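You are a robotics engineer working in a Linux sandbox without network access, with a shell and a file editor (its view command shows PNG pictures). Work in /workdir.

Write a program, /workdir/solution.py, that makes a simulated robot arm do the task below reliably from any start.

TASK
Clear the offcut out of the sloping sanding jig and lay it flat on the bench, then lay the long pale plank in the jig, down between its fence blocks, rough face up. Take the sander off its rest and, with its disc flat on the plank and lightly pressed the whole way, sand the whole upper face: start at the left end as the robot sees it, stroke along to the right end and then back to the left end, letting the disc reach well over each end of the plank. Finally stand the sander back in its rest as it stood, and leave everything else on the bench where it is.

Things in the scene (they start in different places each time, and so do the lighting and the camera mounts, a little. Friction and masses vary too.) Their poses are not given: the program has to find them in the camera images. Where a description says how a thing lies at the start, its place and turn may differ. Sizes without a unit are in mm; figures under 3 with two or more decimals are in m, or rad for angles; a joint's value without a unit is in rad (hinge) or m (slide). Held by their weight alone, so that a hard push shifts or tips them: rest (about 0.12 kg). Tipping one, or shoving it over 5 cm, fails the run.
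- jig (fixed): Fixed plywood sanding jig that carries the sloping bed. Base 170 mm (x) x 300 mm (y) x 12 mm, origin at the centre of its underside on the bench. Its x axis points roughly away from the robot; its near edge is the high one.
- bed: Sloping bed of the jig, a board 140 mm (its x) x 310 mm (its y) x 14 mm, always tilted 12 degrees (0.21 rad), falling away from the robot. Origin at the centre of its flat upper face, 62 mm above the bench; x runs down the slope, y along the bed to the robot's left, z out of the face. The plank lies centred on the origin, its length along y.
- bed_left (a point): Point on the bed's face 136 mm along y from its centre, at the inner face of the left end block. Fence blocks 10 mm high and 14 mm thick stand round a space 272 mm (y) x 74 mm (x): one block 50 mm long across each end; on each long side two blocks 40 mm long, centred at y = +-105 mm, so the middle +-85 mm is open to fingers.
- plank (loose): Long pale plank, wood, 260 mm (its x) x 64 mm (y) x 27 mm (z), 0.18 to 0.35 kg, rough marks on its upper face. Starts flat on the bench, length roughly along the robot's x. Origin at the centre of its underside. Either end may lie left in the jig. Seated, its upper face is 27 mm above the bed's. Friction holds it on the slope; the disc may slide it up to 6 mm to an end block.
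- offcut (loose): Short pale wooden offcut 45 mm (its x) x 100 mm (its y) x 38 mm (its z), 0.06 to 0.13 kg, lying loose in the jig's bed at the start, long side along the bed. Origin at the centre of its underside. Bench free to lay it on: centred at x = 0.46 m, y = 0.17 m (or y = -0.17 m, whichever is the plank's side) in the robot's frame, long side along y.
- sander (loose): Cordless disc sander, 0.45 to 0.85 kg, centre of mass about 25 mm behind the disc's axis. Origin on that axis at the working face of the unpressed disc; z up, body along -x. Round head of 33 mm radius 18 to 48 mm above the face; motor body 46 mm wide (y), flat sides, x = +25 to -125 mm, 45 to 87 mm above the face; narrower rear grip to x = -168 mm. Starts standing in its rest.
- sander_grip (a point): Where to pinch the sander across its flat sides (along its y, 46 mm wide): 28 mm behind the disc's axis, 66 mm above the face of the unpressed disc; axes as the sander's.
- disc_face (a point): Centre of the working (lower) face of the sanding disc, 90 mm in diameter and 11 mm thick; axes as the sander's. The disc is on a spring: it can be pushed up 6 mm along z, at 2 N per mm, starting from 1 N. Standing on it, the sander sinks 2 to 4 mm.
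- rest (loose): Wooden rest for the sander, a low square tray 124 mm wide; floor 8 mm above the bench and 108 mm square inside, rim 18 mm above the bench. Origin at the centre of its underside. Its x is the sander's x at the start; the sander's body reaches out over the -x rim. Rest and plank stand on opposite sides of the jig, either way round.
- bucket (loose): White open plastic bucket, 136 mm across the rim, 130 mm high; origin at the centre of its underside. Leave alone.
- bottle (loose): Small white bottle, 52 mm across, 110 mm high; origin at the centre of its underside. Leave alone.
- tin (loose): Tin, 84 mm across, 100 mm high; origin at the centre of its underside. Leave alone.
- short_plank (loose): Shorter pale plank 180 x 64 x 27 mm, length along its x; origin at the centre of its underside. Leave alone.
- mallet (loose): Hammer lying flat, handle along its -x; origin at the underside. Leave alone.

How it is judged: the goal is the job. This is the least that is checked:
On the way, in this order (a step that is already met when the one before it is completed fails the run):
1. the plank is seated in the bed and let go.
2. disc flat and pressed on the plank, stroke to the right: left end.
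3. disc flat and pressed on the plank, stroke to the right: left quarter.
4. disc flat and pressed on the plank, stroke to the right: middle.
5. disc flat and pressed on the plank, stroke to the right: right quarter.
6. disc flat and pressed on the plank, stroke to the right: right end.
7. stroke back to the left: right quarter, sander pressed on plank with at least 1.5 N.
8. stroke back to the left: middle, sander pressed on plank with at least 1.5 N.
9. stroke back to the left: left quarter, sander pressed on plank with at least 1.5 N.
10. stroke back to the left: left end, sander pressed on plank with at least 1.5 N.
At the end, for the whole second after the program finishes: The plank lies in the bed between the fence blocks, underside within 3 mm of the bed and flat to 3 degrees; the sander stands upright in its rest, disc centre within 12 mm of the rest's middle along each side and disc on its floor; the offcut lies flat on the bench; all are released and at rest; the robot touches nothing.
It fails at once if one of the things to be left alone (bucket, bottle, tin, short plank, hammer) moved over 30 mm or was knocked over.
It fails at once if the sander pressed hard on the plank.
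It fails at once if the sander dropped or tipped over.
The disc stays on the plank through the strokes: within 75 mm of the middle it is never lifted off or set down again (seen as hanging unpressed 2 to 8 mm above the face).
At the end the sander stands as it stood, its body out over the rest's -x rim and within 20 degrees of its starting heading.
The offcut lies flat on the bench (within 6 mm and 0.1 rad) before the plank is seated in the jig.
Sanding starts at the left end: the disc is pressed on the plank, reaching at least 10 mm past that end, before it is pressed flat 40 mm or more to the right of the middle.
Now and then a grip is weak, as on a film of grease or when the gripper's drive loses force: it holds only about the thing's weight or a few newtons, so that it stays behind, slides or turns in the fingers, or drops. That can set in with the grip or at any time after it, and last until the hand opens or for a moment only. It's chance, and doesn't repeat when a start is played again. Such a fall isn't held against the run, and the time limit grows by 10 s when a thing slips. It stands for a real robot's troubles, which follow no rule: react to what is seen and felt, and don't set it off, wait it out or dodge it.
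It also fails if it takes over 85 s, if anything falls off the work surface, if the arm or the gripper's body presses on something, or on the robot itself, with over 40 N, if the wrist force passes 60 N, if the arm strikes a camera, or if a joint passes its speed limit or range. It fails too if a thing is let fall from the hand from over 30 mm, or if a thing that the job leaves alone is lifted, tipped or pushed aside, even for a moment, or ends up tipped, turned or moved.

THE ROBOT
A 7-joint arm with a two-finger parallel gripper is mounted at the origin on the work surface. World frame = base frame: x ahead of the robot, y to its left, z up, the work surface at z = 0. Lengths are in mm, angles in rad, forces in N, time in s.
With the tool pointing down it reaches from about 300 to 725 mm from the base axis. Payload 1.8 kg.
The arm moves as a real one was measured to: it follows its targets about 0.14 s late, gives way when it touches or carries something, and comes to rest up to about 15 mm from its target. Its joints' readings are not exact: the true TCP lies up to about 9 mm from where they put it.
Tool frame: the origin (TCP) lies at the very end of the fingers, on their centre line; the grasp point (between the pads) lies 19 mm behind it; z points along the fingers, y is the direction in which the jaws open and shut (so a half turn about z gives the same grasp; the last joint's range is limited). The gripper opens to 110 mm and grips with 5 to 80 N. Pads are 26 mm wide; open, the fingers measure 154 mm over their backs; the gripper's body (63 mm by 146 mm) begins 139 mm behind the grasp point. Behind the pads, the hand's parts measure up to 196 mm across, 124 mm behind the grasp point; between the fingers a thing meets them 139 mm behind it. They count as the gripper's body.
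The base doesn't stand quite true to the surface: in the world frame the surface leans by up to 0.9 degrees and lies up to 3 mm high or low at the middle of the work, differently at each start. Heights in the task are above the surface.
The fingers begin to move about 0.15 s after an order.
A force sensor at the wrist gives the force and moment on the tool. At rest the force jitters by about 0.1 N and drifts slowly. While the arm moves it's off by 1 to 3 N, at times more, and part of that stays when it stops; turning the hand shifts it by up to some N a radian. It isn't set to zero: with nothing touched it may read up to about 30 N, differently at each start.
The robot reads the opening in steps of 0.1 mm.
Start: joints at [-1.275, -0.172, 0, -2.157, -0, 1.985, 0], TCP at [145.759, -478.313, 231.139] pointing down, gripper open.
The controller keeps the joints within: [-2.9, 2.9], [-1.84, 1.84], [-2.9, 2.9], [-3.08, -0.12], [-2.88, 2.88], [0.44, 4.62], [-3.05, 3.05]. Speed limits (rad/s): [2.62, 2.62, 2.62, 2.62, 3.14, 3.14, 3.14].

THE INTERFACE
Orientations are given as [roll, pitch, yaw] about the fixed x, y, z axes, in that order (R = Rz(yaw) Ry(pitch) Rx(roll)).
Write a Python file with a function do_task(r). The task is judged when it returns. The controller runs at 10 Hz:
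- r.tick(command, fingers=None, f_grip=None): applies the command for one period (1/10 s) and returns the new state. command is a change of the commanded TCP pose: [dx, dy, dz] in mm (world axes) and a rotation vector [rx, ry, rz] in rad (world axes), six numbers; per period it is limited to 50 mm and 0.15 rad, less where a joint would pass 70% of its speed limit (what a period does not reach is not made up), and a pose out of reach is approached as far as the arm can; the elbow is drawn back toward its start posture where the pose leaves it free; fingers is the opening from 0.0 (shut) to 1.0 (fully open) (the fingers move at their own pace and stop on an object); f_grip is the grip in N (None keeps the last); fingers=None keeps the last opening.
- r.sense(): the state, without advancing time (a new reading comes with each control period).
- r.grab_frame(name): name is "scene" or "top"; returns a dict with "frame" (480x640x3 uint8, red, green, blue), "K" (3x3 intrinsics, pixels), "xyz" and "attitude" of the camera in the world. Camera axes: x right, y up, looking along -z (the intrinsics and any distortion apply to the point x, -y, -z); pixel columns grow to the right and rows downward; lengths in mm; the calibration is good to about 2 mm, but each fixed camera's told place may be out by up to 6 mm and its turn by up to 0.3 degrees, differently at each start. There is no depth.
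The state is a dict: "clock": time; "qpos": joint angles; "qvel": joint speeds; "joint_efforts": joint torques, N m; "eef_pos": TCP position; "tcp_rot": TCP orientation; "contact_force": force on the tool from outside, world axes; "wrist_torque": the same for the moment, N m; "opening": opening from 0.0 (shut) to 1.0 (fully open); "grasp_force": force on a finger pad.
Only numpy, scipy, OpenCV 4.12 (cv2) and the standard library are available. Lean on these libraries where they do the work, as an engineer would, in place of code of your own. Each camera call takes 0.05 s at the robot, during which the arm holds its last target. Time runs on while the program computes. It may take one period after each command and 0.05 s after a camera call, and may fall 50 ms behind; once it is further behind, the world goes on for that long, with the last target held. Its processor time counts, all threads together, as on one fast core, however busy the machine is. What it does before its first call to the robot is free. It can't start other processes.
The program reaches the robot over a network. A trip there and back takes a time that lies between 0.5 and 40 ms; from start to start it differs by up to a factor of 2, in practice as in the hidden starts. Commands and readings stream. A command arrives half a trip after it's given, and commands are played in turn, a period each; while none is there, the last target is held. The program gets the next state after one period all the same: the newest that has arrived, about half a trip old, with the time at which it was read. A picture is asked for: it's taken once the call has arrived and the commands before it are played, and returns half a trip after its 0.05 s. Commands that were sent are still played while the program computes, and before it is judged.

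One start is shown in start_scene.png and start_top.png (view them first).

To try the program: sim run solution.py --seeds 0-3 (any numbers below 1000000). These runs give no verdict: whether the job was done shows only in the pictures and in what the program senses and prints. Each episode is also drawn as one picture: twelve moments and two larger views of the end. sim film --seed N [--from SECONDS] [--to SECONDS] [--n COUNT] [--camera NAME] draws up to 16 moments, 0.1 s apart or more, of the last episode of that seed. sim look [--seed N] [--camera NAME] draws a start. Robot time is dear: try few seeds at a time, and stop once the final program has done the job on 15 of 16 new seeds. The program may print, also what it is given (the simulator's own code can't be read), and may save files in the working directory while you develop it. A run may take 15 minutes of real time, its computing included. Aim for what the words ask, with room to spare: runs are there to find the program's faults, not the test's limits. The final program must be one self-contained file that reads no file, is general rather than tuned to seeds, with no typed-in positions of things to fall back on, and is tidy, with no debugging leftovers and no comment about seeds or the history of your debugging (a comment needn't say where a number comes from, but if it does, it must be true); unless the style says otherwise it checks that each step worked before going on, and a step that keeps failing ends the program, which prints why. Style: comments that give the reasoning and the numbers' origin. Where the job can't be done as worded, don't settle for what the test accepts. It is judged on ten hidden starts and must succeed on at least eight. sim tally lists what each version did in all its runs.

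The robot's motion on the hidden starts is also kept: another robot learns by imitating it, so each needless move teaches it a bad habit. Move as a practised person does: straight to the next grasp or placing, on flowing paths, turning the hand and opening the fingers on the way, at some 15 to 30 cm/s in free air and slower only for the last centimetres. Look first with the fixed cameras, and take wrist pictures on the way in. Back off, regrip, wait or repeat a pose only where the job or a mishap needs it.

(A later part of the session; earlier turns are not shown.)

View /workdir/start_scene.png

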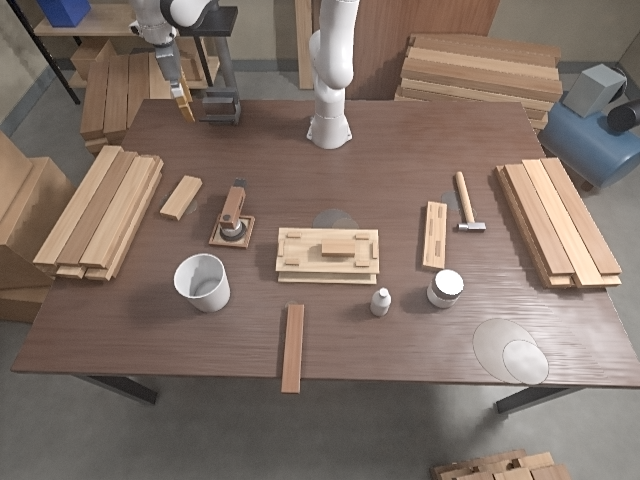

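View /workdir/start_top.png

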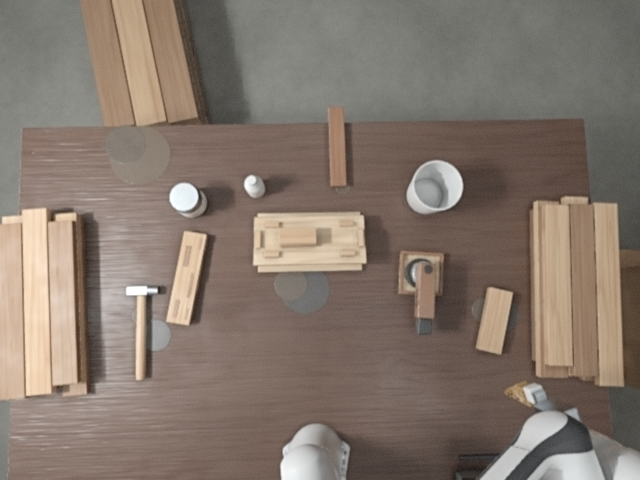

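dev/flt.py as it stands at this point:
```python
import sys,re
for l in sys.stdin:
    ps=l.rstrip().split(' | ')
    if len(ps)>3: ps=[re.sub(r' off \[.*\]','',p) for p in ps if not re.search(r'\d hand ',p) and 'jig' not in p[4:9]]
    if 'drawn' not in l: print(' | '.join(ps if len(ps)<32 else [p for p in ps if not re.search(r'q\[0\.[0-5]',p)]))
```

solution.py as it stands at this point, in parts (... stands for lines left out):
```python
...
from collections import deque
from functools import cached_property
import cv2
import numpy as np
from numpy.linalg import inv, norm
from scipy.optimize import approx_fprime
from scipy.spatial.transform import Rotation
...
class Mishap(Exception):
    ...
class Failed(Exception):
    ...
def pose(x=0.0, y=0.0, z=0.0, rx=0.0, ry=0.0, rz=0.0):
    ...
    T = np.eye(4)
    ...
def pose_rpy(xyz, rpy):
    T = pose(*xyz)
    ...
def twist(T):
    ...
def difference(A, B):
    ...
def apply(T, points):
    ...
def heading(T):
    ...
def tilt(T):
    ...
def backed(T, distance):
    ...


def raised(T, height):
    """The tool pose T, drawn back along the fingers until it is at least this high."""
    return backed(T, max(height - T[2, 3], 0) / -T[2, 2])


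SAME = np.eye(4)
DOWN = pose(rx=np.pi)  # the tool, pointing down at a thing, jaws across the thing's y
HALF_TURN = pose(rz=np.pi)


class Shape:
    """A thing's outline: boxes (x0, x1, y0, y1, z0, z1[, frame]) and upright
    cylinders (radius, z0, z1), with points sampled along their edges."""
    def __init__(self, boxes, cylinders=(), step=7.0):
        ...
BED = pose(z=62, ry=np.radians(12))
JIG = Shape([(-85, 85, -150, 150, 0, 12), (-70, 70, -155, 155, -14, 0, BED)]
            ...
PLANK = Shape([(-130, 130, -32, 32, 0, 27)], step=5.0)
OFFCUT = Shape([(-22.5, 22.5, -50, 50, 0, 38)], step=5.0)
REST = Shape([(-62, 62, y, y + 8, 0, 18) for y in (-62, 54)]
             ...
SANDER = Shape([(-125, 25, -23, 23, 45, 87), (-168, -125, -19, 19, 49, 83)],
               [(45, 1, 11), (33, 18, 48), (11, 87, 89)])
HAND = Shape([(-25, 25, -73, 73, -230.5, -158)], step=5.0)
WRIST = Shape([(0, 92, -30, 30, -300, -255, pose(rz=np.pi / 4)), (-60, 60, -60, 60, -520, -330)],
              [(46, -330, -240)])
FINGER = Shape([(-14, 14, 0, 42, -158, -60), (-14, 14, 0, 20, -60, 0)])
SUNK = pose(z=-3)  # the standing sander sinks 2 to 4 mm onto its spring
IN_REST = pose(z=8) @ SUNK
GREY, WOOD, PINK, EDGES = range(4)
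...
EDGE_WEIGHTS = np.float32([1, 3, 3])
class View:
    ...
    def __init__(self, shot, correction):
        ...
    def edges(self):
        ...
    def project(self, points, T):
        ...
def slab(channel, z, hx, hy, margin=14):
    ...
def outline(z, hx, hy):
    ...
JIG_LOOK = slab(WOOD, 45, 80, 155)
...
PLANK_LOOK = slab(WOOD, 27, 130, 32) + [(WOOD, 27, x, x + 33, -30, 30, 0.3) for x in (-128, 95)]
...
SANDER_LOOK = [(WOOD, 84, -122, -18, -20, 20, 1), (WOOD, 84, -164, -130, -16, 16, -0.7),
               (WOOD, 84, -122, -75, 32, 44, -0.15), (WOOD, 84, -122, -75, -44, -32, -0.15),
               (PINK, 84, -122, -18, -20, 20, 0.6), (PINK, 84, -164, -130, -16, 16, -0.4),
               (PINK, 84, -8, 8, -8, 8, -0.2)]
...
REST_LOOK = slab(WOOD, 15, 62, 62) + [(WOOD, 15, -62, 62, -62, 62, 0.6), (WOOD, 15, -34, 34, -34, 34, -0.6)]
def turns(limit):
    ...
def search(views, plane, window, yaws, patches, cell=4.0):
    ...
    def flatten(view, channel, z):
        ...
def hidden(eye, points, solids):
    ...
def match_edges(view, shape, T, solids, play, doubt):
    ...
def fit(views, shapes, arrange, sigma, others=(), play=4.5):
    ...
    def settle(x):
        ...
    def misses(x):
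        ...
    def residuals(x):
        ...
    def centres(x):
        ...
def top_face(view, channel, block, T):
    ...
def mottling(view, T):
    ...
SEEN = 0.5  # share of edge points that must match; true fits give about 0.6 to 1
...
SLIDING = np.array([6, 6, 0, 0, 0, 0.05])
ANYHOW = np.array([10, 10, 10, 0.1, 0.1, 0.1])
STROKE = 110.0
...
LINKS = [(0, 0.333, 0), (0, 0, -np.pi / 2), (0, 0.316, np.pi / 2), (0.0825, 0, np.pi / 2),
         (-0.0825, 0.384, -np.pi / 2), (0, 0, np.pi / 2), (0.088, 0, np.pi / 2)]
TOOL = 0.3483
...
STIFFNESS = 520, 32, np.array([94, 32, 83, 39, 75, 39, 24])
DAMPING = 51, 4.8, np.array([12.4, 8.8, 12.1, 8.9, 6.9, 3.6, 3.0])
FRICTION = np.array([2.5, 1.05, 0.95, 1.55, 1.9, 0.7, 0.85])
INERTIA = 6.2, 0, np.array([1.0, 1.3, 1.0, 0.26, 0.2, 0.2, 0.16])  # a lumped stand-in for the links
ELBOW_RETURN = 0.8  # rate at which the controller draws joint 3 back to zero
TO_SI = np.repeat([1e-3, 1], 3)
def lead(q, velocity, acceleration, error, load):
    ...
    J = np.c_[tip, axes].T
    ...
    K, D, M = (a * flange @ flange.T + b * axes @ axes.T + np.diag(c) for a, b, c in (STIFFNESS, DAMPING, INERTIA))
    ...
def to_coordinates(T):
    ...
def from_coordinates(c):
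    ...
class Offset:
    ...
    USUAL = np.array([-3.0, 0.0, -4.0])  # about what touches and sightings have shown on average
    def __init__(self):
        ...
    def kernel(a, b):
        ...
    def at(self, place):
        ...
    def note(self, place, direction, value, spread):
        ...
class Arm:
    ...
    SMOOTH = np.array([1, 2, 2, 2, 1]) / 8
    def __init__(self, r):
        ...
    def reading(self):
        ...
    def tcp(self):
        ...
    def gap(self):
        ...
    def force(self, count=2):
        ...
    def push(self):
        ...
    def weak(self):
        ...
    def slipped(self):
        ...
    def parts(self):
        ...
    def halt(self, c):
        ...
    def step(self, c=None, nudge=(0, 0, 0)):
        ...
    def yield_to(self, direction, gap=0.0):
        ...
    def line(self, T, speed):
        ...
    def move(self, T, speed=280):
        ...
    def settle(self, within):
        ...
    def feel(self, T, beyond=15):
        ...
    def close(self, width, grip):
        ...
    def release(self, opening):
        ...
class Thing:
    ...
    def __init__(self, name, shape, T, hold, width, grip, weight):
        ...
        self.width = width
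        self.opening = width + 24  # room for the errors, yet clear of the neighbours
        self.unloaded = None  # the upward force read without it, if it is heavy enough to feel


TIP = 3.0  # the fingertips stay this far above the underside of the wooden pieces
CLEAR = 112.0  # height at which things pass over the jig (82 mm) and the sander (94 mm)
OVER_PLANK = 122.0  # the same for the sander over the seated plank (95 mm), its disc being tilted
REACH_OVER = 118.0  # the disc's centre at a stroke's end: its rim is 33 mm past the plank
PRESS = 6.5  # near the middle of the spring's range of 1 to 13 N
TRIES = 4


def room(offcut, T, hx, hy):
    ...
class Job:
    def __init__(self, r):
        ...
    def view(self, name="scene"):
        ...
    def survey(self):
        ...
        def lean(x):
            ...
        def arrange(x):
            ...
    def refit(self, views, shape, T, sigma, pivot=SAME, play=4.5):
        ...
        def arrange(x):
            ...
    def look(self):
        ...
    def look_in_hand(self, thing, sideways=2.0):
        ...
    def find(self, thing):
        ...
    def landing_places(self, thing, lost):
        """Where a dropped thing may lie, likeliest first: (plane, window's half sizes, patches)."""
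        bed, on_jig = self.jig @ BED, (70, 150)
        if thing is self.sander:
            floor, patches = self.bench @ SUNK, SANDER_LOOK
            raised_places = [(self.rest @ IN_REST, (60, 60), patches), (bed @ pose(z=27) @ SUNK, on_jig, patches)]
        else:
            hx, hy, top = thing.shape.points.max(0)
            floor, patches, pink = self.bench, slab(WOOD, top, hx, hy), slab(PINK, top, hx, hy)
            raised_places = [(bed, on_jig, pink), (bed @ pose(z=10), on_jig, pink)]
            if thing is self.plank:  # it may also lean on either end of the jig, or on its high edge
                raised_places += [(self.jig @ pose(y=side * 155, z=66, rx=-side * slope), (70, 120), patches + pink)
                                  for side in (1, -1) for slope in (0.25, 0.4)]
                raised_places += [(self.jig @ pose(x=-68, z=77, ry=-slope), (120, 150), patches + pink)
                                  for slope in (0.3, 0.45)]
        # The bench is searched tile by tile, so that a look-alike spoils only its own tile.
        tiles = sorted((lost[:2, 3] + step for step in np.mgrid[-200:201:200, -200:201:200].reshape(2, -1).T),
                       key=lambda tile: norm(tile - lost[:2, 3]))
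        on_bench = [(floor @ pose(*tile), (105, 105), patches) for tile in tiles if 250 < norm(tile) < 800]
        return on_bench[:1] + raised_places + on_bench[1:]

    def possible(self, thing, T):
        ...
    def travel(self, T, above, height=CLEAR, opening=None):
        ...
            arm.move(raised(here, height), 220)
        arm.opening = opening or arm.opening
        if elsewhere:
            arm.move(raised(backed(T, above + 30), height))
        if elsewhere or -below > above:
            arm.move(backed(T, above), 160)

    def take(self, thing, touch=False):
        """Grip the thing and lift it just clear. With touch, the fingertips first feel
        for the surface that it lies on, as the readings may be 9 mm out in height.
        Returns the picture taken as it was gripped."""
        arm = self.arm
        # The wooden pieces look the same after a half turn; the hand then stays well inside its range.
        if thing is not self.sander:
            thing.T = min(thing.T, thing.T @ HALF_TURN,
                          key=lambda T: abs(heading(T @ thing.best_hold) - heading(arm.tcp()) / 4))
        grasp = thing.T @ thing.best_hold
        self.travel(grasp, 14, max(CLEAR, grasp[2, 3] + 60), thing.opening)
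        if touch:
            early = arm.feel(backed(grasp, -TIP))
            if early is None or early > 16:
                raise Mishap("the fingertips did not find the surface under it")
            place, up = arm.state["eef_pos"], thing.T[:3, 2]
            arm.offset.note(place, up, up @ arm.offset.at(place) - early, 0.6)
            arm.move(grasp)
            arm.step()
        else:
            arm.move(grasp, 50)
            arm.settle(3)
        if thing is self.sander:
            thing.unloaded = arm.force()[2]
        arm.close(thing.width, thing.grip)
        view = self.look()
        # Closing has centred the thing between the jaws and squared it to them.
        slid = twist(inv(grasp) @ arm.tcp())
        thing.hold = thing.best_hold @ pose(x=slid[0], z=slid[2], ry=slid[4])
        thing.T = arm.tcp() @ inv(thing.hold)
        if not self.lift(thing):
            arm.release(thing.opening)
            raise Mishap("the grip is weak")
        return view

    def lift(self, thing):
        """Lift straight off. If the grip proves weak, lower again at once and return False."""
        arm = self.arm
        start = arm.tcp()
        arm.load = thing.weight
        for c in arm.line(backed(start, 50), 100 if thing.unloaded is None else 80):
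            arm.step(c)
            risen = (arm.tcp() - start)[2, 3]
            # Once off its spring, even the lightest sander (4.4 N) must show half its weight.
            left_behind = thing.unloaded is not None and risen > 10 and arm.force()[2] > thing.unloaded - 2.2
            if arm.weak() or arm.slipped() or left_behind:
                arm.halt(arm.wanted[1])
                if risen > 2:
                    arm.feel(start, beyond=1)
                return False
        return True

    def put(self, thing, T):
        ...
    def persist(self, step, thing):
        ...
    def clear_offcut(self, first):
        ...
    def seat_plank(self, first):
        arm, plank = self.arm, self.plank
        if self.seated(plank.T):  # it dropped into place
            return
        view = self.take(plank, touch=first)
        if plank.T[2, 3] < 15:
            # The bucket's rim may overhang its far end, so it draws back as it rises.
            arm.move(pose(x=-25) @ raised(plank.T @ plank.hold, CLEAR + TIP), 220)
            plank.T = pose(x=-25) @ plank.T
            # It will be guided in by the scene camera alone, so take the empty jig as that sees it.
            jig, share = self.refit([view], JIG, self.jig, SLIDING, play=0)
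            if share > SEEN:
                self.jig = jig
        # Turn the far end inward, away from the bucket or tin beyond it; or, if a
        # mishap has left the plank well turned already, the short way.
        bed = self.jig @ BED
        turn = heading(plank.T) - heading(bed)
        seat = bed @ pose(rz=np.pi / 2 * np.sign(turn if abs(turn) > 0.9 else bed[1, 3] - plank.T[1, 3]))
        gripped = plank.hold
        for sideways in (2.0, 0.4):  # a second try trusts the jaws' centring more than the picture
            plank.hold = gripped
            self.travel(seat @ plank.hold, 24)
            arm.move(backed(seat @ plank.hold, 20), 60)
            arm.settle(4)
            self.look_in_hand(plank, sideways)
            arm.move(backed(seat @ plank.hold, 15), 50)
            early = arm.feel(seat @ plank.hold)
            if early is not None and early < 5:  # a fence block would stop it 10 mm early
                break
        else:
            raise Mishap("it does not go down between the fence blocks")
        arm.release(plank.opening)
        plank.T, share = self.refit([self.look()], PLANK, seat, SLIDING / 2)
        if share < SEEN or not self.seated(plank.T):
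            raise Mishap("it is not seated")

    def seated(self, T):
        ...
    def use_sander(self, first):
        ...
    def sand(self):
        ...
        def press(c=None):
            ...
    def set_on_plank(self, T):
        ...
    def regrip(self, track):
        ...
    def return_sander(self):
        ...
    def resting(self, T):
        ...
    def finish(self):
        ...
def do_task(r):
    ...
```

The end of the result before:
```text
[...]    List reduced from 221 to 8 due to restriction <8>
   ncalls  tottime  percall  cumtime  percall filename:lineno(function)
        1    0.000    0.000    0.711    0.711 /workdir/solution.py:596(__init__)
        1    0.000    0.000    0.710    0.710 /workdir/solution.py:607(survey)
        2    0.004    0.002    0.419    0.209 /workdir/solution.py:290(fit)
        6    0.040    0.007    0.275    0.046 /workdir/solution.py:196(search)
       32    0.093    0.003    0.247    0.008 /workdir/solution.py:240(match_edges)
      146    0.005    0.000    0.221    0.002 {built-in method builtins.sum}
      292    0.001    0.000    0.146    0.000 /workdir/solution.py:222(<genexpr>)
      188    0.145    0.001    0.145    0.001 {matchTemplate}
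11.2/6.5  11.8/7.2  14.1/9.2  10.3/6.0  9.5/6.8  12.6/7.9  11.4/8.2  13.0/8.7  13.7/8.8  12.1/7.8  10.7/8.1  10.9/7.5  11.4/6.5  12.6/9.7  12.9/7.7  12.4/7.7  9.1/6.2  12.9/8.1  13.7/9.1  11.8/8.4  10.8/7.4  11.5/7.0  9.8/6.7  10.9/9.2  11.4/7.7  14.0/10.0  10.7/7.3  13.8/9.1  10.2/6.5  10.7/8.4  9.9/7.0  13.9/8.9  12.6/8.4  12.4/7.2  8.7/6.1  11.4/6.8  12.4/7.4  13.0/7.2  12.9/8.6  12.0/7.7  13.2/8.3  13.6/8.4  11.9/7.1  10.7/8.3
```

```bash
cd /workdir && python - <<'E'
s=open('solution.py').read()
def rep(a,b):
    global s
    assert s.count(a)==1,a
    s=s.replace(a,b)
rep("""            floor, patches, pink = self.bench, slab(WOOD, top, hx, hy), slab(PINK, top, hx, hy)
            raised_places = [(bed, on_jig, pink), (bed @ pose(z=10), on_jig, pink)]
""","""            floor, patches, edges = self.bench, slab(WOOD, top, hx, hy), outline(top, hx, hy)
            raised_places = [(bed, on_jig, edges), (bed @ pose(z=10), on_jig, edges)]
""")
s=s.replace("patches + pink)","patches + edges)")
rep("""OVER_PLANK = 122.0""","""OVER_BUCKET = 142.0  # the same for the plank, whose ends sweep over the bucket (130 mm)
OVER_PLANK = 122.0""")
rep("""    def take(self, thing, touch=False):
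        \"\"\"Grip the thing and lift it just clear. With touch, the fingertips first feel
        for the surface that it lies on, as the readings may be 9 mm out in height.
""","""    def take(self, thing, touch=False, drift=STILL):
        \"\"\"Grip the thing and lift it just clear (see lift). With touch, the fingertips first
        feel for the surface that it lies on, as the readings may be 9 mm out in height.
""")
rep("""        if not self.lift(thing):
            arm.release""","""        if not self.lift(thing, drift):
            arm.release""")
rep("""    def lift(self, thing):
        \"\"\"Lift straight off. If the grip proves weak, lower again at once and return False.\"\"\"
""","""    def lift(self, thing, drift=STILL):
        \"\"\"Lift by 50 mm, shifting by drift on the way. If the grip proves weak,
        lower again at once and return False.\"\"\"
""")
rep("arm.line(backed(start, 50), 100","arm.line(pose(*drift) @ backed(start, 50), 100")
rep("arm.feel(start, beyond=1)","arm.feel(pose(*drift * risen / 50) @ start, beyond=1)")
rep("""SAME = np.eye(4)
""","""SAME, STILL = np.eye(4), np.zeros(3)
""")
rep("""        view = self.take(plank, touch=first)
        if plank.T[2, 3] < 15:
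            # The bucket's rim may overhang its far end, so it draws back as it rises.
            arm.move(pose(x=-25) @ raised(plank.T @ plank.hold, CLEAR + TIP), 220)
            plank.T = pose(x=-25) @ plank.T
""","""        # The bucket widens upward and may stand right at the plank's far end (its rim was
        # seen to overhang by 10 mm), so the plank draws back along itself from the outset.
        on_bench, along = plank.T[2, 3] < 15, plank.T[:3, 0]
        back = -30 * np.sign(along[0]) * along * on_bench
        view = self.take(plank, first, back)
        height = OVER_BUCKET + TIP
        if on_bench:
            plank.T = pose(*back) @ plank.T
            arm.move(raised(plank.T @ plank.hold, height), 220)
""")
rep("""            self.travel(seat @ plank.hold, 24)
""","""            self.travel(seat @ plank.hold, 24, height)
""")
rep("self.take(plank, first, back)","self.take(plank, touch=first, drift=back)")
open('solution.py','w').write(s)
E
cat dev/fd.py; ls -la data/run*; python - <<'E'
import pickle,glob
for f in sorted(glob.glob('/workdir/data/run*')):
    log,fr=pickle.load(open(f,'rb'));print(f,[round(s['clock'],1) for n,o,s in fr if n=='top'])
E
```

```text
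import sys,time; sys.path.insert(0,'dev')
from hv import *
rows=[]
for a in sys.argv[1:]:
    key,name=a.split(':');j,log,fr=load(key);th=getattr(j,name)
    k=[i for i,f in enumerate(fr) if f[0]=='top'][1];j.r.i=k-1;j.arm.state=fr[k-1][2]
    class A(Arm):
        def move(s,*a):s.state=fr[k][2]
        def settle(s,*a):pass
    j.arm.__class__=A;of=j.refit;C=[]
    def rf(v,*a,**kw):
        T,q=of(v,*a,**kw)
        if len(v)>1:C.append(T);print('  ',twist(T),round(q,2))
        return T,q
    j.refit=rf;t=time.time()
    try:j.find(th)
    except Failed as e:print(e)
    print(name,twist(th.T),time.time()-t)
    rows.append(np.hstack([overlay(View(fr[i][1],j.corrections[fr[i][0]]),fr[i][1]['frame'],[(th.shape,th.T)],(th.T[:3,3]+fr[k-1][2]['eef_pos']*[1,1,0])/2,sz=(700,500),z=3) for i in (k,k+1)]))
cv2.imwrite('pics/z.png',np.vstack(rows))
-rw-r--r-- 1 agent agent 14172129 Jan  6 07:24 data/run427428.pk
-rw-r--r-- 1 agent agent 11381189 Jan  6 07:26 data/run438926.pk
-rw-r--r-- 1 agent agent 24577645 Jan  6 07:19 data/run445119.pk
-rw-r--r-- 1 agent agent 11369810 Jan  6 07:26 data/run446648.pk
-rw-r--r-- 1 agent agent 16983000 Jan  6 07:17 data/run447407.pk
-rw-r--r-- 1 agent agent 10369948 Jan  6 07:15 data/run449576.pk
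-rw-r--r-- 1 agent agent 13270492 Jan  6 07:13 data/run451372.pk
-rw-r--r-- 1 agent agent 11411717 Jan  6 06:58 data/run454774.pk
-rw-r--r-- 1 agent agent 11385508 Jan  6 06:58 data/run457103.pk
-rw-r--r-- 1 agent agent 13226885 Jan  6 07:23 data/run462264.pk
-rw-r--r-- 1 agent agent 11365472 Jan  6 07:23 data/run477718.pk
-rw-r--r-- 1 agent agent 11382060 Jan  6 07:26 data/run484496.pk
-rw-r--r-- 1 agent agent 11358457 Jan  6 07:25 data/run488915.pk
-rw-r--r-- 1 agent agent 15129456 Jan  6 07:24 data/run489672.pk
/workdir/data/run427428.pk [0.1]
/workdir/data/run438926.pk [0.1]
/workdir/data/run445119.pk [0.1, 19.3, 27.2, 52.3]
/workdir/data/run446648.pk [0.1]
/workdir/data/run447407.pk [0.1, 20.0]
/workdir/data/run449576.pk [0.1, 26.4]
/workdir/data/run451372.pk [0.1]
/workdir/data/run454774.pk [0.1]
/workdir/data/run457103.pk [0.1]
/workdir/data/run462264.pk [0.1]
/workdir/data/run477718.pk [0.1]
/workdir/data/run484496.pk [0.1]
/workdir/data/run488915.pk [0.1]
/workdir/data/run489672.pk [0.1, 36.4]
```

```bash
cd /workdir && sed -i 's/back = -30 \* np.sign(along\[0\]) \* along \* on_bench/back = -30 * along[0] * along * on_bench/' solution.py && OMP_NUM_THREADS=1 python dev/fd.py 447407:plank 445119:plank 449576:plank
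```

View /workdir/pics/z.png

```text
   [528.34  -2.73   1.07   0.01  -0.01   1.45] 0.78
   [528.88  -4.16  -0.57  -0.04  -0.02   1.45] 0.81
   [529.05  -4.19  -0.66  -0.04  -0.03   1.45] 0.76
   [591.24 -10.27  60.9   -0.14   0.19  -1.54] 0.66
   [592.37  -9.83  65.34  -0.11   0.22  -1.55] 0.78
   [592.36  -9.81  65.39  -0.11   0.22  -1.55] 0.78
   [594.37 -10.35  70.47  -0.14   0.19  -1.54] 0.65
   [592.41  -9.83  65.45  -0.11   0.22  -1.55] 0.78
   [592.36  -9.81  65.39  -0.11   0.22  -1.55] 0.78
   [598.16 -12.95  96.29  -0.21  -0.17  -1.59] 0.43
   [599.79 -12.36  83.39  -0.08  -0.21  -1.58] 0.63
   [602.13 -11.64  63.97  -0.03  -0.17  -1.58] 0.64
   [593.96 -11.43 115.01  -0.34  -0.28  -1.57] 0.5
   [595.91 -14.24 122.36  -0.2   -0.33  -1.57] 0.61
   [596.17 -15.14 122.48  -0.16  -0.32  -1.57] 0.6
   [ 562.11 -104.57   91.92    0.2    -0.19    1.27] 0.42
   [ 574.73 -108.85  110.29    0.17   -0.25    1.25] 0.41
   [ 577.37 -107.99  113.86    0.12   -0.26    1.26] 0.45
   [ 570.39 -111.44  106.19    0.33   -0.28    1.2 ] 0.43
   [ 565.31 -107.76   96.68    0.29   -0.33    1.16] 0.43
   [ 567.93 -110.56  100.62    0.26   -0.32    1.18] 0.43
   [569.35 -63.05  96.85   0.23  -0.25  -1.65] 0.4
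   [568.75 -63.19  95.67   0.18  -0.3   -1.6 ] 0.45
   [569.31 -64.4   96.63   0.14  -0.3   -1.58] 0.45
   [582.89 -61.49 114.06   0.35  -0.37  -1.7 ] 0.34
   [585.49 -60.44 122.82   0.39  -0.36  -1.69] 0.49
   [586.01 -60.36 124.48   0.41  -0.39  -1.68] 0.5
   [ 497.13 -135.04    0.12    0.01   -0.      1.37] 0.39
   [ 513.43 -130.71   15.53   -0.1     0.06    1.45] 0.71
   [ 514.32 -124.89   15.84   -0.11    0.05    1.45] 0.67
   [ 560.5  -178.39   -0.2     0.01    0.     -0.08] 0.2
   [ 566.16 -174.93   -5.17    0.02   -0.02    0.01] 0.14
   [ 574.69 -178.32  -11.97    0.     -0.1     0.07] 0.24
   [555.22  56.47   1.5    0.01  -0.     0.1 ] 0.22
   [542.96  49.64   9.35   0.    -0.02   0.06] 0.37
   [541.09  49.14   8.65  -0.02  -0.     0.06] 0.37
   [857.13 -72.96   0.54   0.01   0.    -0.02] 0.56
   [850.93 -72.35  28.06  -0.03   0.17  -0.02] 0.57
   [851.82 -72.16  33.3   -0.03   0.15  -0.02] 0.6
   [ 458.59 -308.43   -1.13    0.01    0.     -0.09] 0.58
   [ 461.91 -309.35   -3.44    0.02    0.06   -0.11] 0.59
   [ 461.99 -309.86   -4.81    0.01    0.09   -0.12] 0.59
   [454.27 250.21   2.9    0.01  -0.01   1.5 ] 0.26
   [451.89 250.88  13.76   0.09   0.01   1.54] 0.38
   [451.9  251.08  15.38   0.11   0.01   1.54] 0.38
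   [672.01  60.57   1.52   0.01   0.    -0.16] 0.2
   [668.78  59.83   1.97   0.02  -0.02  -0.15] 0.22
   [657.59  58.55  -2.76   0.01   0.05  -0.13] 0.19
plank [592.36  -9.81  65.39  -0.11   0.22  -1.55] 4.938442707061768
   [ 508.44 -149.05   -0.49    0.     -0.01   -1.56] 0.9
   [ 512.67 -149.43    3.07    0.14   -0.15   -1.56] 0.96
   [ 513.24 -149.05    3.89    0.17   -0.17   -1.56] 0.96
plank [ 508.44 -149.05   -0.49    0.     -0.01   -1.56] 0.31404829025268555
   [564.42 -41.27   0.46   0.01  -0.01   1.51] 0.9
   [565.49 -40.94   0.29  -0.04  -0.06   1.51] 0.91
   [565.57 -40.92   0.28  -0.05  -0.06   1.51] 0.91
   [623.32 -11.41  62.21  -0.15   0.18  -1.6 ] 0.69
   [623.23 -11.59  58.32  -0.14   0.17  -1.61] 0.76
   [623.33 -11.59  58.29  -0.14   0.17  -1.61] 0.76
   [600.55 -30.54  76.81  -0.15   0.18  -1.63] 0.25
   [607.3  -27.82  94.45  -0.15   0.3   -1.65] 0.51
   [606.99 -27.81  94.76  -0.17   0.32  -1.65] 0.52
   [565.6  105.36  78.22  -0.24   0.    -0.09] 0.37
   [566.24 105.9   71.26  -0.24   0.06  -0.07] 0.44
   [566.93 106.69  64.33  -0.23   0.07  -0.07] 0.41
   [565.11 107.56  83.99  -0.39  -0.01  -0.17] 0.3
   [565.4  103.05  78.26  -0.48  -0.04  -0.11] 0.42
   [566.04 103.14  73.26  -0.52   0.02  -0.08] 0.47
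   [ 559.87 -253.34   41.55    0.21   -0.18    1.31] 0.34
   [ 551.75 -255.72   24.32    0.16   -0.2     1.34] 0.36
   [ 554.53 -254.81   26.74    0.13   -0.21    1.36] 0.37
   [ 539.58 -267.92   19.77    0.32   -0.31    1.4 ] 0.29
   [ 540.01 -268.4    23.36    0.4    -0.24    1.44] 0.33
   [ 539.42 -268.67   23.17    0.45   -0.2     1.45] 0.32
   [656.16  -1.45 109.68   0.24  -0.24  -1.62] 0.58
   [655.2   -0.73 108.14   0.21  -0.16  -1.63] 0.68
   [655.12  -0.74 108.21   0.21  -0.16  -1.63] 0.68
   [656.45  -2.71 127.7    0.34  -0.36  -1.57] 0.35
   [655.52  -1.78 110.47   0.4   -0.36  -1.6 ] 0.64
   [655.62  -1.04 110.24   0.4   -0.36  -1.6 ] 0.65
   [ 319.42 -145.33   -0.63    0.01    0.01   -1.5 ] 0.21
   [ 322.76 -145.1    22.76   -0.05   -0.07   -1.49] 0.23
   [ 326.67 -143.85   30.66   -0.05   -0.02   -1.54] 0.21
   [ 578.19 -137.8    -0.58    0.01   -0.      0.05] 0.25
   [ 568.32 -138.01   -7.62    0.03    0.07    0.03] 0.29
   [ 565.78 -136.99   -0.44    0.04    0.03    0.03] 0.28
   [657.45 110.78   2.08   0.01   0.    -0.09] 0.29
   [670.53  97.25  23.58   0.03  -0.02  -0.07] 0.43
   [671.02  96.82  27.79   0.03  -0.05  -0.08] 0.4
   [865.45 -97.35  -0.18   0.01   0.    -0.04] 0.71
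   [864.78 -98.54  -7.77  -0.04  -0.01  -0.04] 0.77
   [862.7  -98.36 -14.79  -0.02   0.03  -0.04] 0.7
   [ 496.26 -280.48   -2.11    0.01    0.     -0.65] 0.26
   [ 496.75 -269.16   19.84    0.05    0.18   -0.71] 0.27
   [ 504.05 -276.11   17.89    0.06    0.31   -0.72] 0.28
   [468.92 144.88   2.47   0.01   0.01  -1.55] 0.25
   [468.32 146.98   6.71   0.05   0.11  -1.57] 0.36
   [468.16 147.59   5.85   0.06   0.14  -1.58] 0.34
plank [623.32 -11.41  62.21  -0.15   0.18  -1.6 ] 5.111745119094849
```

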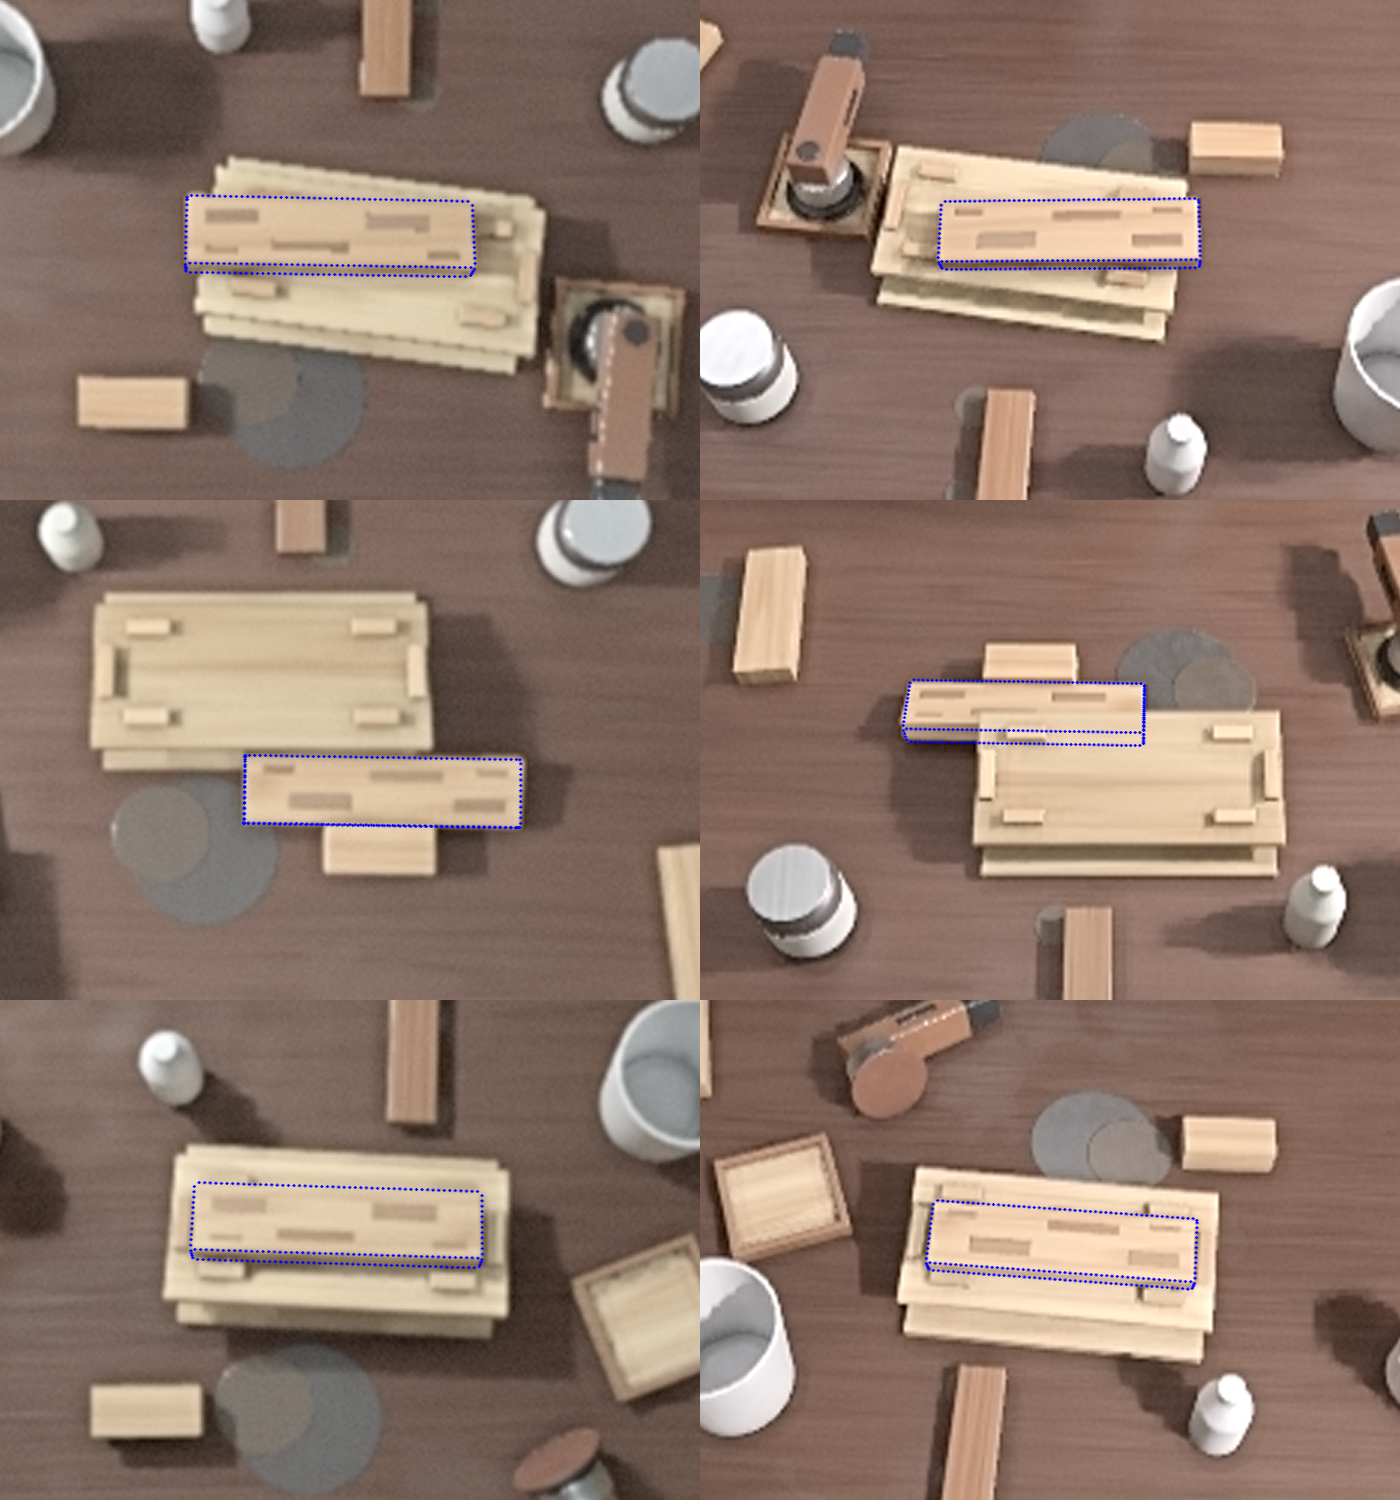

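```bash
cd /workdir && cat solution.py dev/wrap.py > dev/try.py; sim run dev/try.py --seeds 12,119,127,129 | python dev/flt.py; sim tally | tail -2
```

```text
seed 12: ran (44.96 s, 0.22 s of it while the program computed)
  peaks (forces smoothed over 0.04 s; joint_speed as a share of its limit): {'wrist_N': 8.35, 'joint_speed': 0.51}
  printed:
    12.4 s, plank: the grip is weak
    done
    press min 3.9 max 7.9 mean 6.3 mu 0.24 err [5.51 5.69 1.3  0.48 0.46 0.46]
    0.3 jig [ 0.5 -0.2 -0.3] q[0.75 0.84 0.72] | 0.3 offcut [-0.2 -0.8  0. ] q[0.9] | 4.0 FEEL 1.6 lat [ 1.2 -0.9] | 7.5 FEEL -1.2 lat [-0.4 -0.3] | 7.9 offcut [-0.4  4.5  1.3] q[0.82] | 11.4 FEEL -0.6 lat [0.3 0.3] | 12.1 !!! grip 11 gap 62.9 in ['lift', 'take', 'seat_plank'] | 12.2 !!! grip 11 gap 62.9 in ['release', 'take', 'seat_plank'] | 12.6 plank [ 2.4  2.6 -0.2] q[0.65] | 16.2 plank [ 2.  -2.4  2.3] q[0.85] | 16.2 plank [-0.1 -0.5 -0.7 -1.3 -0.4  0.1] q[0.83] | 16.2 plank [ 0.2 -0.1  1.7 -3.2 -0.5  0.1] q[0.73] | 23.8 plank [ 1.1 -0.7  0.2  0.   0.4 -0.2] q[0.95] | 25.0 FEEL -0.2 lat [-0.6  0.9] | 25.4 plank [-0.3 -1.7 -0. ] q[0.87] | 31.4 sander [-0.2 -0.2  0.1 -0.  -2.1 -0.2] q[0.76] | 31.4 rest [-0.6 -3.7  1.2] q[0.76] | 32.3 FEEL 3.9 lat [-0.5 -1.9] | 41.1 sander [-0.   1.6  0.3 -0.  -1.6 -0.1] q[0.75] | 42.4 FEEL -2.3 lat [1.8 0.5] | 42.8 sander [ 2.5 -2.9  2.1] q[0.68] | 43.6 plank [-0.   0.5 -0.4] q[0.97] | 43.6 sander [ 2.4  0.1 -1.5] q[0.68]
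    log 446648
seed 119: ran (36.24 s, 0.17 s of it while the program computed)
  peaks (forces smoothed over 0.04 s; joint_speed as a share of its limit): {'wrist_N': 8.98, 'joint_speed': 0.52}
  printed:
    done
    press min 4.6 max 7.7 mean 6.3 mu 0.21 err [3.05 2.72 1.55 0.38 0.27 0.36]
    0.3 jig [ 1.1 -0.1  0. ] q[0.75 0.78 0.76] | 0.3 offcut [1.  0.7 0.1] q[0.77] | 4.0 FEEL -0.6 lat [ 1.1 -0.6] | 7.5 FEEL -3.2 lat [-0.8 -1.6] | 7.9 offcut [-0.3  3.7  0.4] q[0.92] | 11.4 FEEL -2.5 lat [0.3 0.2] | 15.8 plank [ 3.9 -1.4 -0.5  0.   0.1 -0.1] q[0.69] | 16.9 FEEL 1.0 lat [-0.4  1.1] | 17.3 plank [-1.6 -1.4 -0.3] q[0.93] | 22.8 sander [0.4 1.1 0.2 0.  0.4 0.2] q[0.78] | 22.8 rest [ 3.6  3.  -2.6] q[0.88] | 23.9 FEEL 2.4 lat [ 1.3 -1.1] | 32.5 sander [-3.6 -1.1 -0.2  0.   0.4  0.3] q[0.76] | 33.7 FEEL 0.0 lat [ 1.2 -0.6] | 34.1 sander [2.  0.6 0.7] q[0.76] | 34.9 plank [-0.3 -0.2  0.1] q[0.91] | 34.9 sander [ 1.4  0.2 -0.7] q[0.77]
    log 472698
seed 127: ran (37.43 s, 0.17 s of it while the program computed)
  peaks (forces smoothed over 0.04 s; joint_speed as a share of its limit): {'wrist_N': 8.63, 'joint_speed': 0.53}
  printed:
    done
    press min 4.5 max 8.1 mean 6.7 mu 0.20 err [2.28 5.19 1.29 0.43 0.33 0.31]
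    0.3 jig [ 1.5 -0.1 -0.2] q[0.76 0.82 0.78] | 0.3 offcut [-0.5 -0.6  0.1] q[0.95] | 4.1 FEEL -1.9 lat [ 0.2 -0.4] | 7.7 FEEL -2.6 lat [ 0.2 -0.9] | 8.1 offcut [-0.3  3.3  1.2] q[1.] | 11.9 FEEL -3.2 lat [0.3 0.5] | 16.3 plank [ 3.6 -1.2 -0.1 -0.   0.3 -0.2] q[0.8] | 17.5 FEEL -0.0 lat [-1.2  1.4] | 17.9 plank [-1.6 -2.  -0. ] q[0.95] | 23.7 sander [-1.5 -0.   0.1  0.  -0.3  0. ] q[0.78] | 23.7 rest [-1.5  2.  -2.3] q[0.78] | 24.9 FEEL 0.6 lat [ 0.1 -1.8] | 33.7 sander [ 2.4  1.7  0.9 -0.  -0.6  0.1] q[0.7] | 34.9 FEEL 0.4 lat [1.2 0.4] | 35.2 sander [ 0.3 -0.9 -0.5] q[0.77] | 36.1 plank [-0.3  0.1  0. ] q[0.97] | 36.1 sander [ 0.7 -0.2 -0.2] q[0.81]
    log 448825
seed 129: ran (50.36 s, 0.17 s of it while the program computed)
  peaks (forces smoothed over 0.04 s; joint_speed as a share of its limit): {'wrist_N': 8.11, 'joint_speed': 0.52}
  printed:
    7.3 s, offcut: the hand ran into something
    13.9 s, offcut: the hand ran into something
    16.2 s, offcut: the hand ran into something
    done
    press min 4.7 max 7.6 mean 6.2 mu 0.24 err [2.5  6.23 0.8  0.46 0.25 0.22]
    0.3 jig [ 1.2 -0.1 -0.3] q[0.76 0.92 0.81] | 0.3 offcut [ 0.1 -0.5  0. ] q[0.67] | 3.8 FEEL 2.6 lat [ 2.5 -0.2] | 9.7 FEEL -0.1 lat [ 0.7 -0.7] | 10.0 offcut [-1.8  0.2  0.3] q[0.85] | 16.9 FEEL -0.3 lat [0.7 3. ] | 17.3 offcut [-4.3 -1.1 -0.5] q[0.84] | 21.0 FEEL -3.4 lat [ 0.2 -0.4] | 21.4 offcut [-0.6  2.5  0.9] q[0.93] | 25.0 FEEL -2.5 lat [ 0.3 -0.7] | 29.6 plank [ 2.7 -1.1 -0.1 -0.   0.5 -0.4] q[0.79] | 30.7 FEEL 0.7 lat [-1.1  0.6] | 31.1 plank [-0.8 -0.5 -0.3] q[0.94] | 36.7 sander [ 1.1 -0.   0.1  0.  -0.4 -0. ] q[0.79] | 36.7 rest [-2.   1.5 -0.9] q[0.82] | 37.8 FEEL 0.8 lat [ 0.3 -1.7] | 46.6 sander [-0.5 -0.6  0.1  0.   0.3  0.2] q[0.8] | 47.8 FEEL 1.3 lat [0.6 0.2] | 48.2 sander [ 0.5 -0.1 -0.1] q[0.77] | 49.0 plank [-0.   0.  -0.1] q[0.89] | 49.0 sander [ 0.2 -0.1 -0.2] q[0.79]
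    log 460447
4 run
version 10, dev/try.py: 4 runs, on seeds 12,119,127,129; peak wrist force 9 N, highest fall 0 mm, largest shift of a thing to be left alone 0 mm
The program as it stands hasn't run.
```

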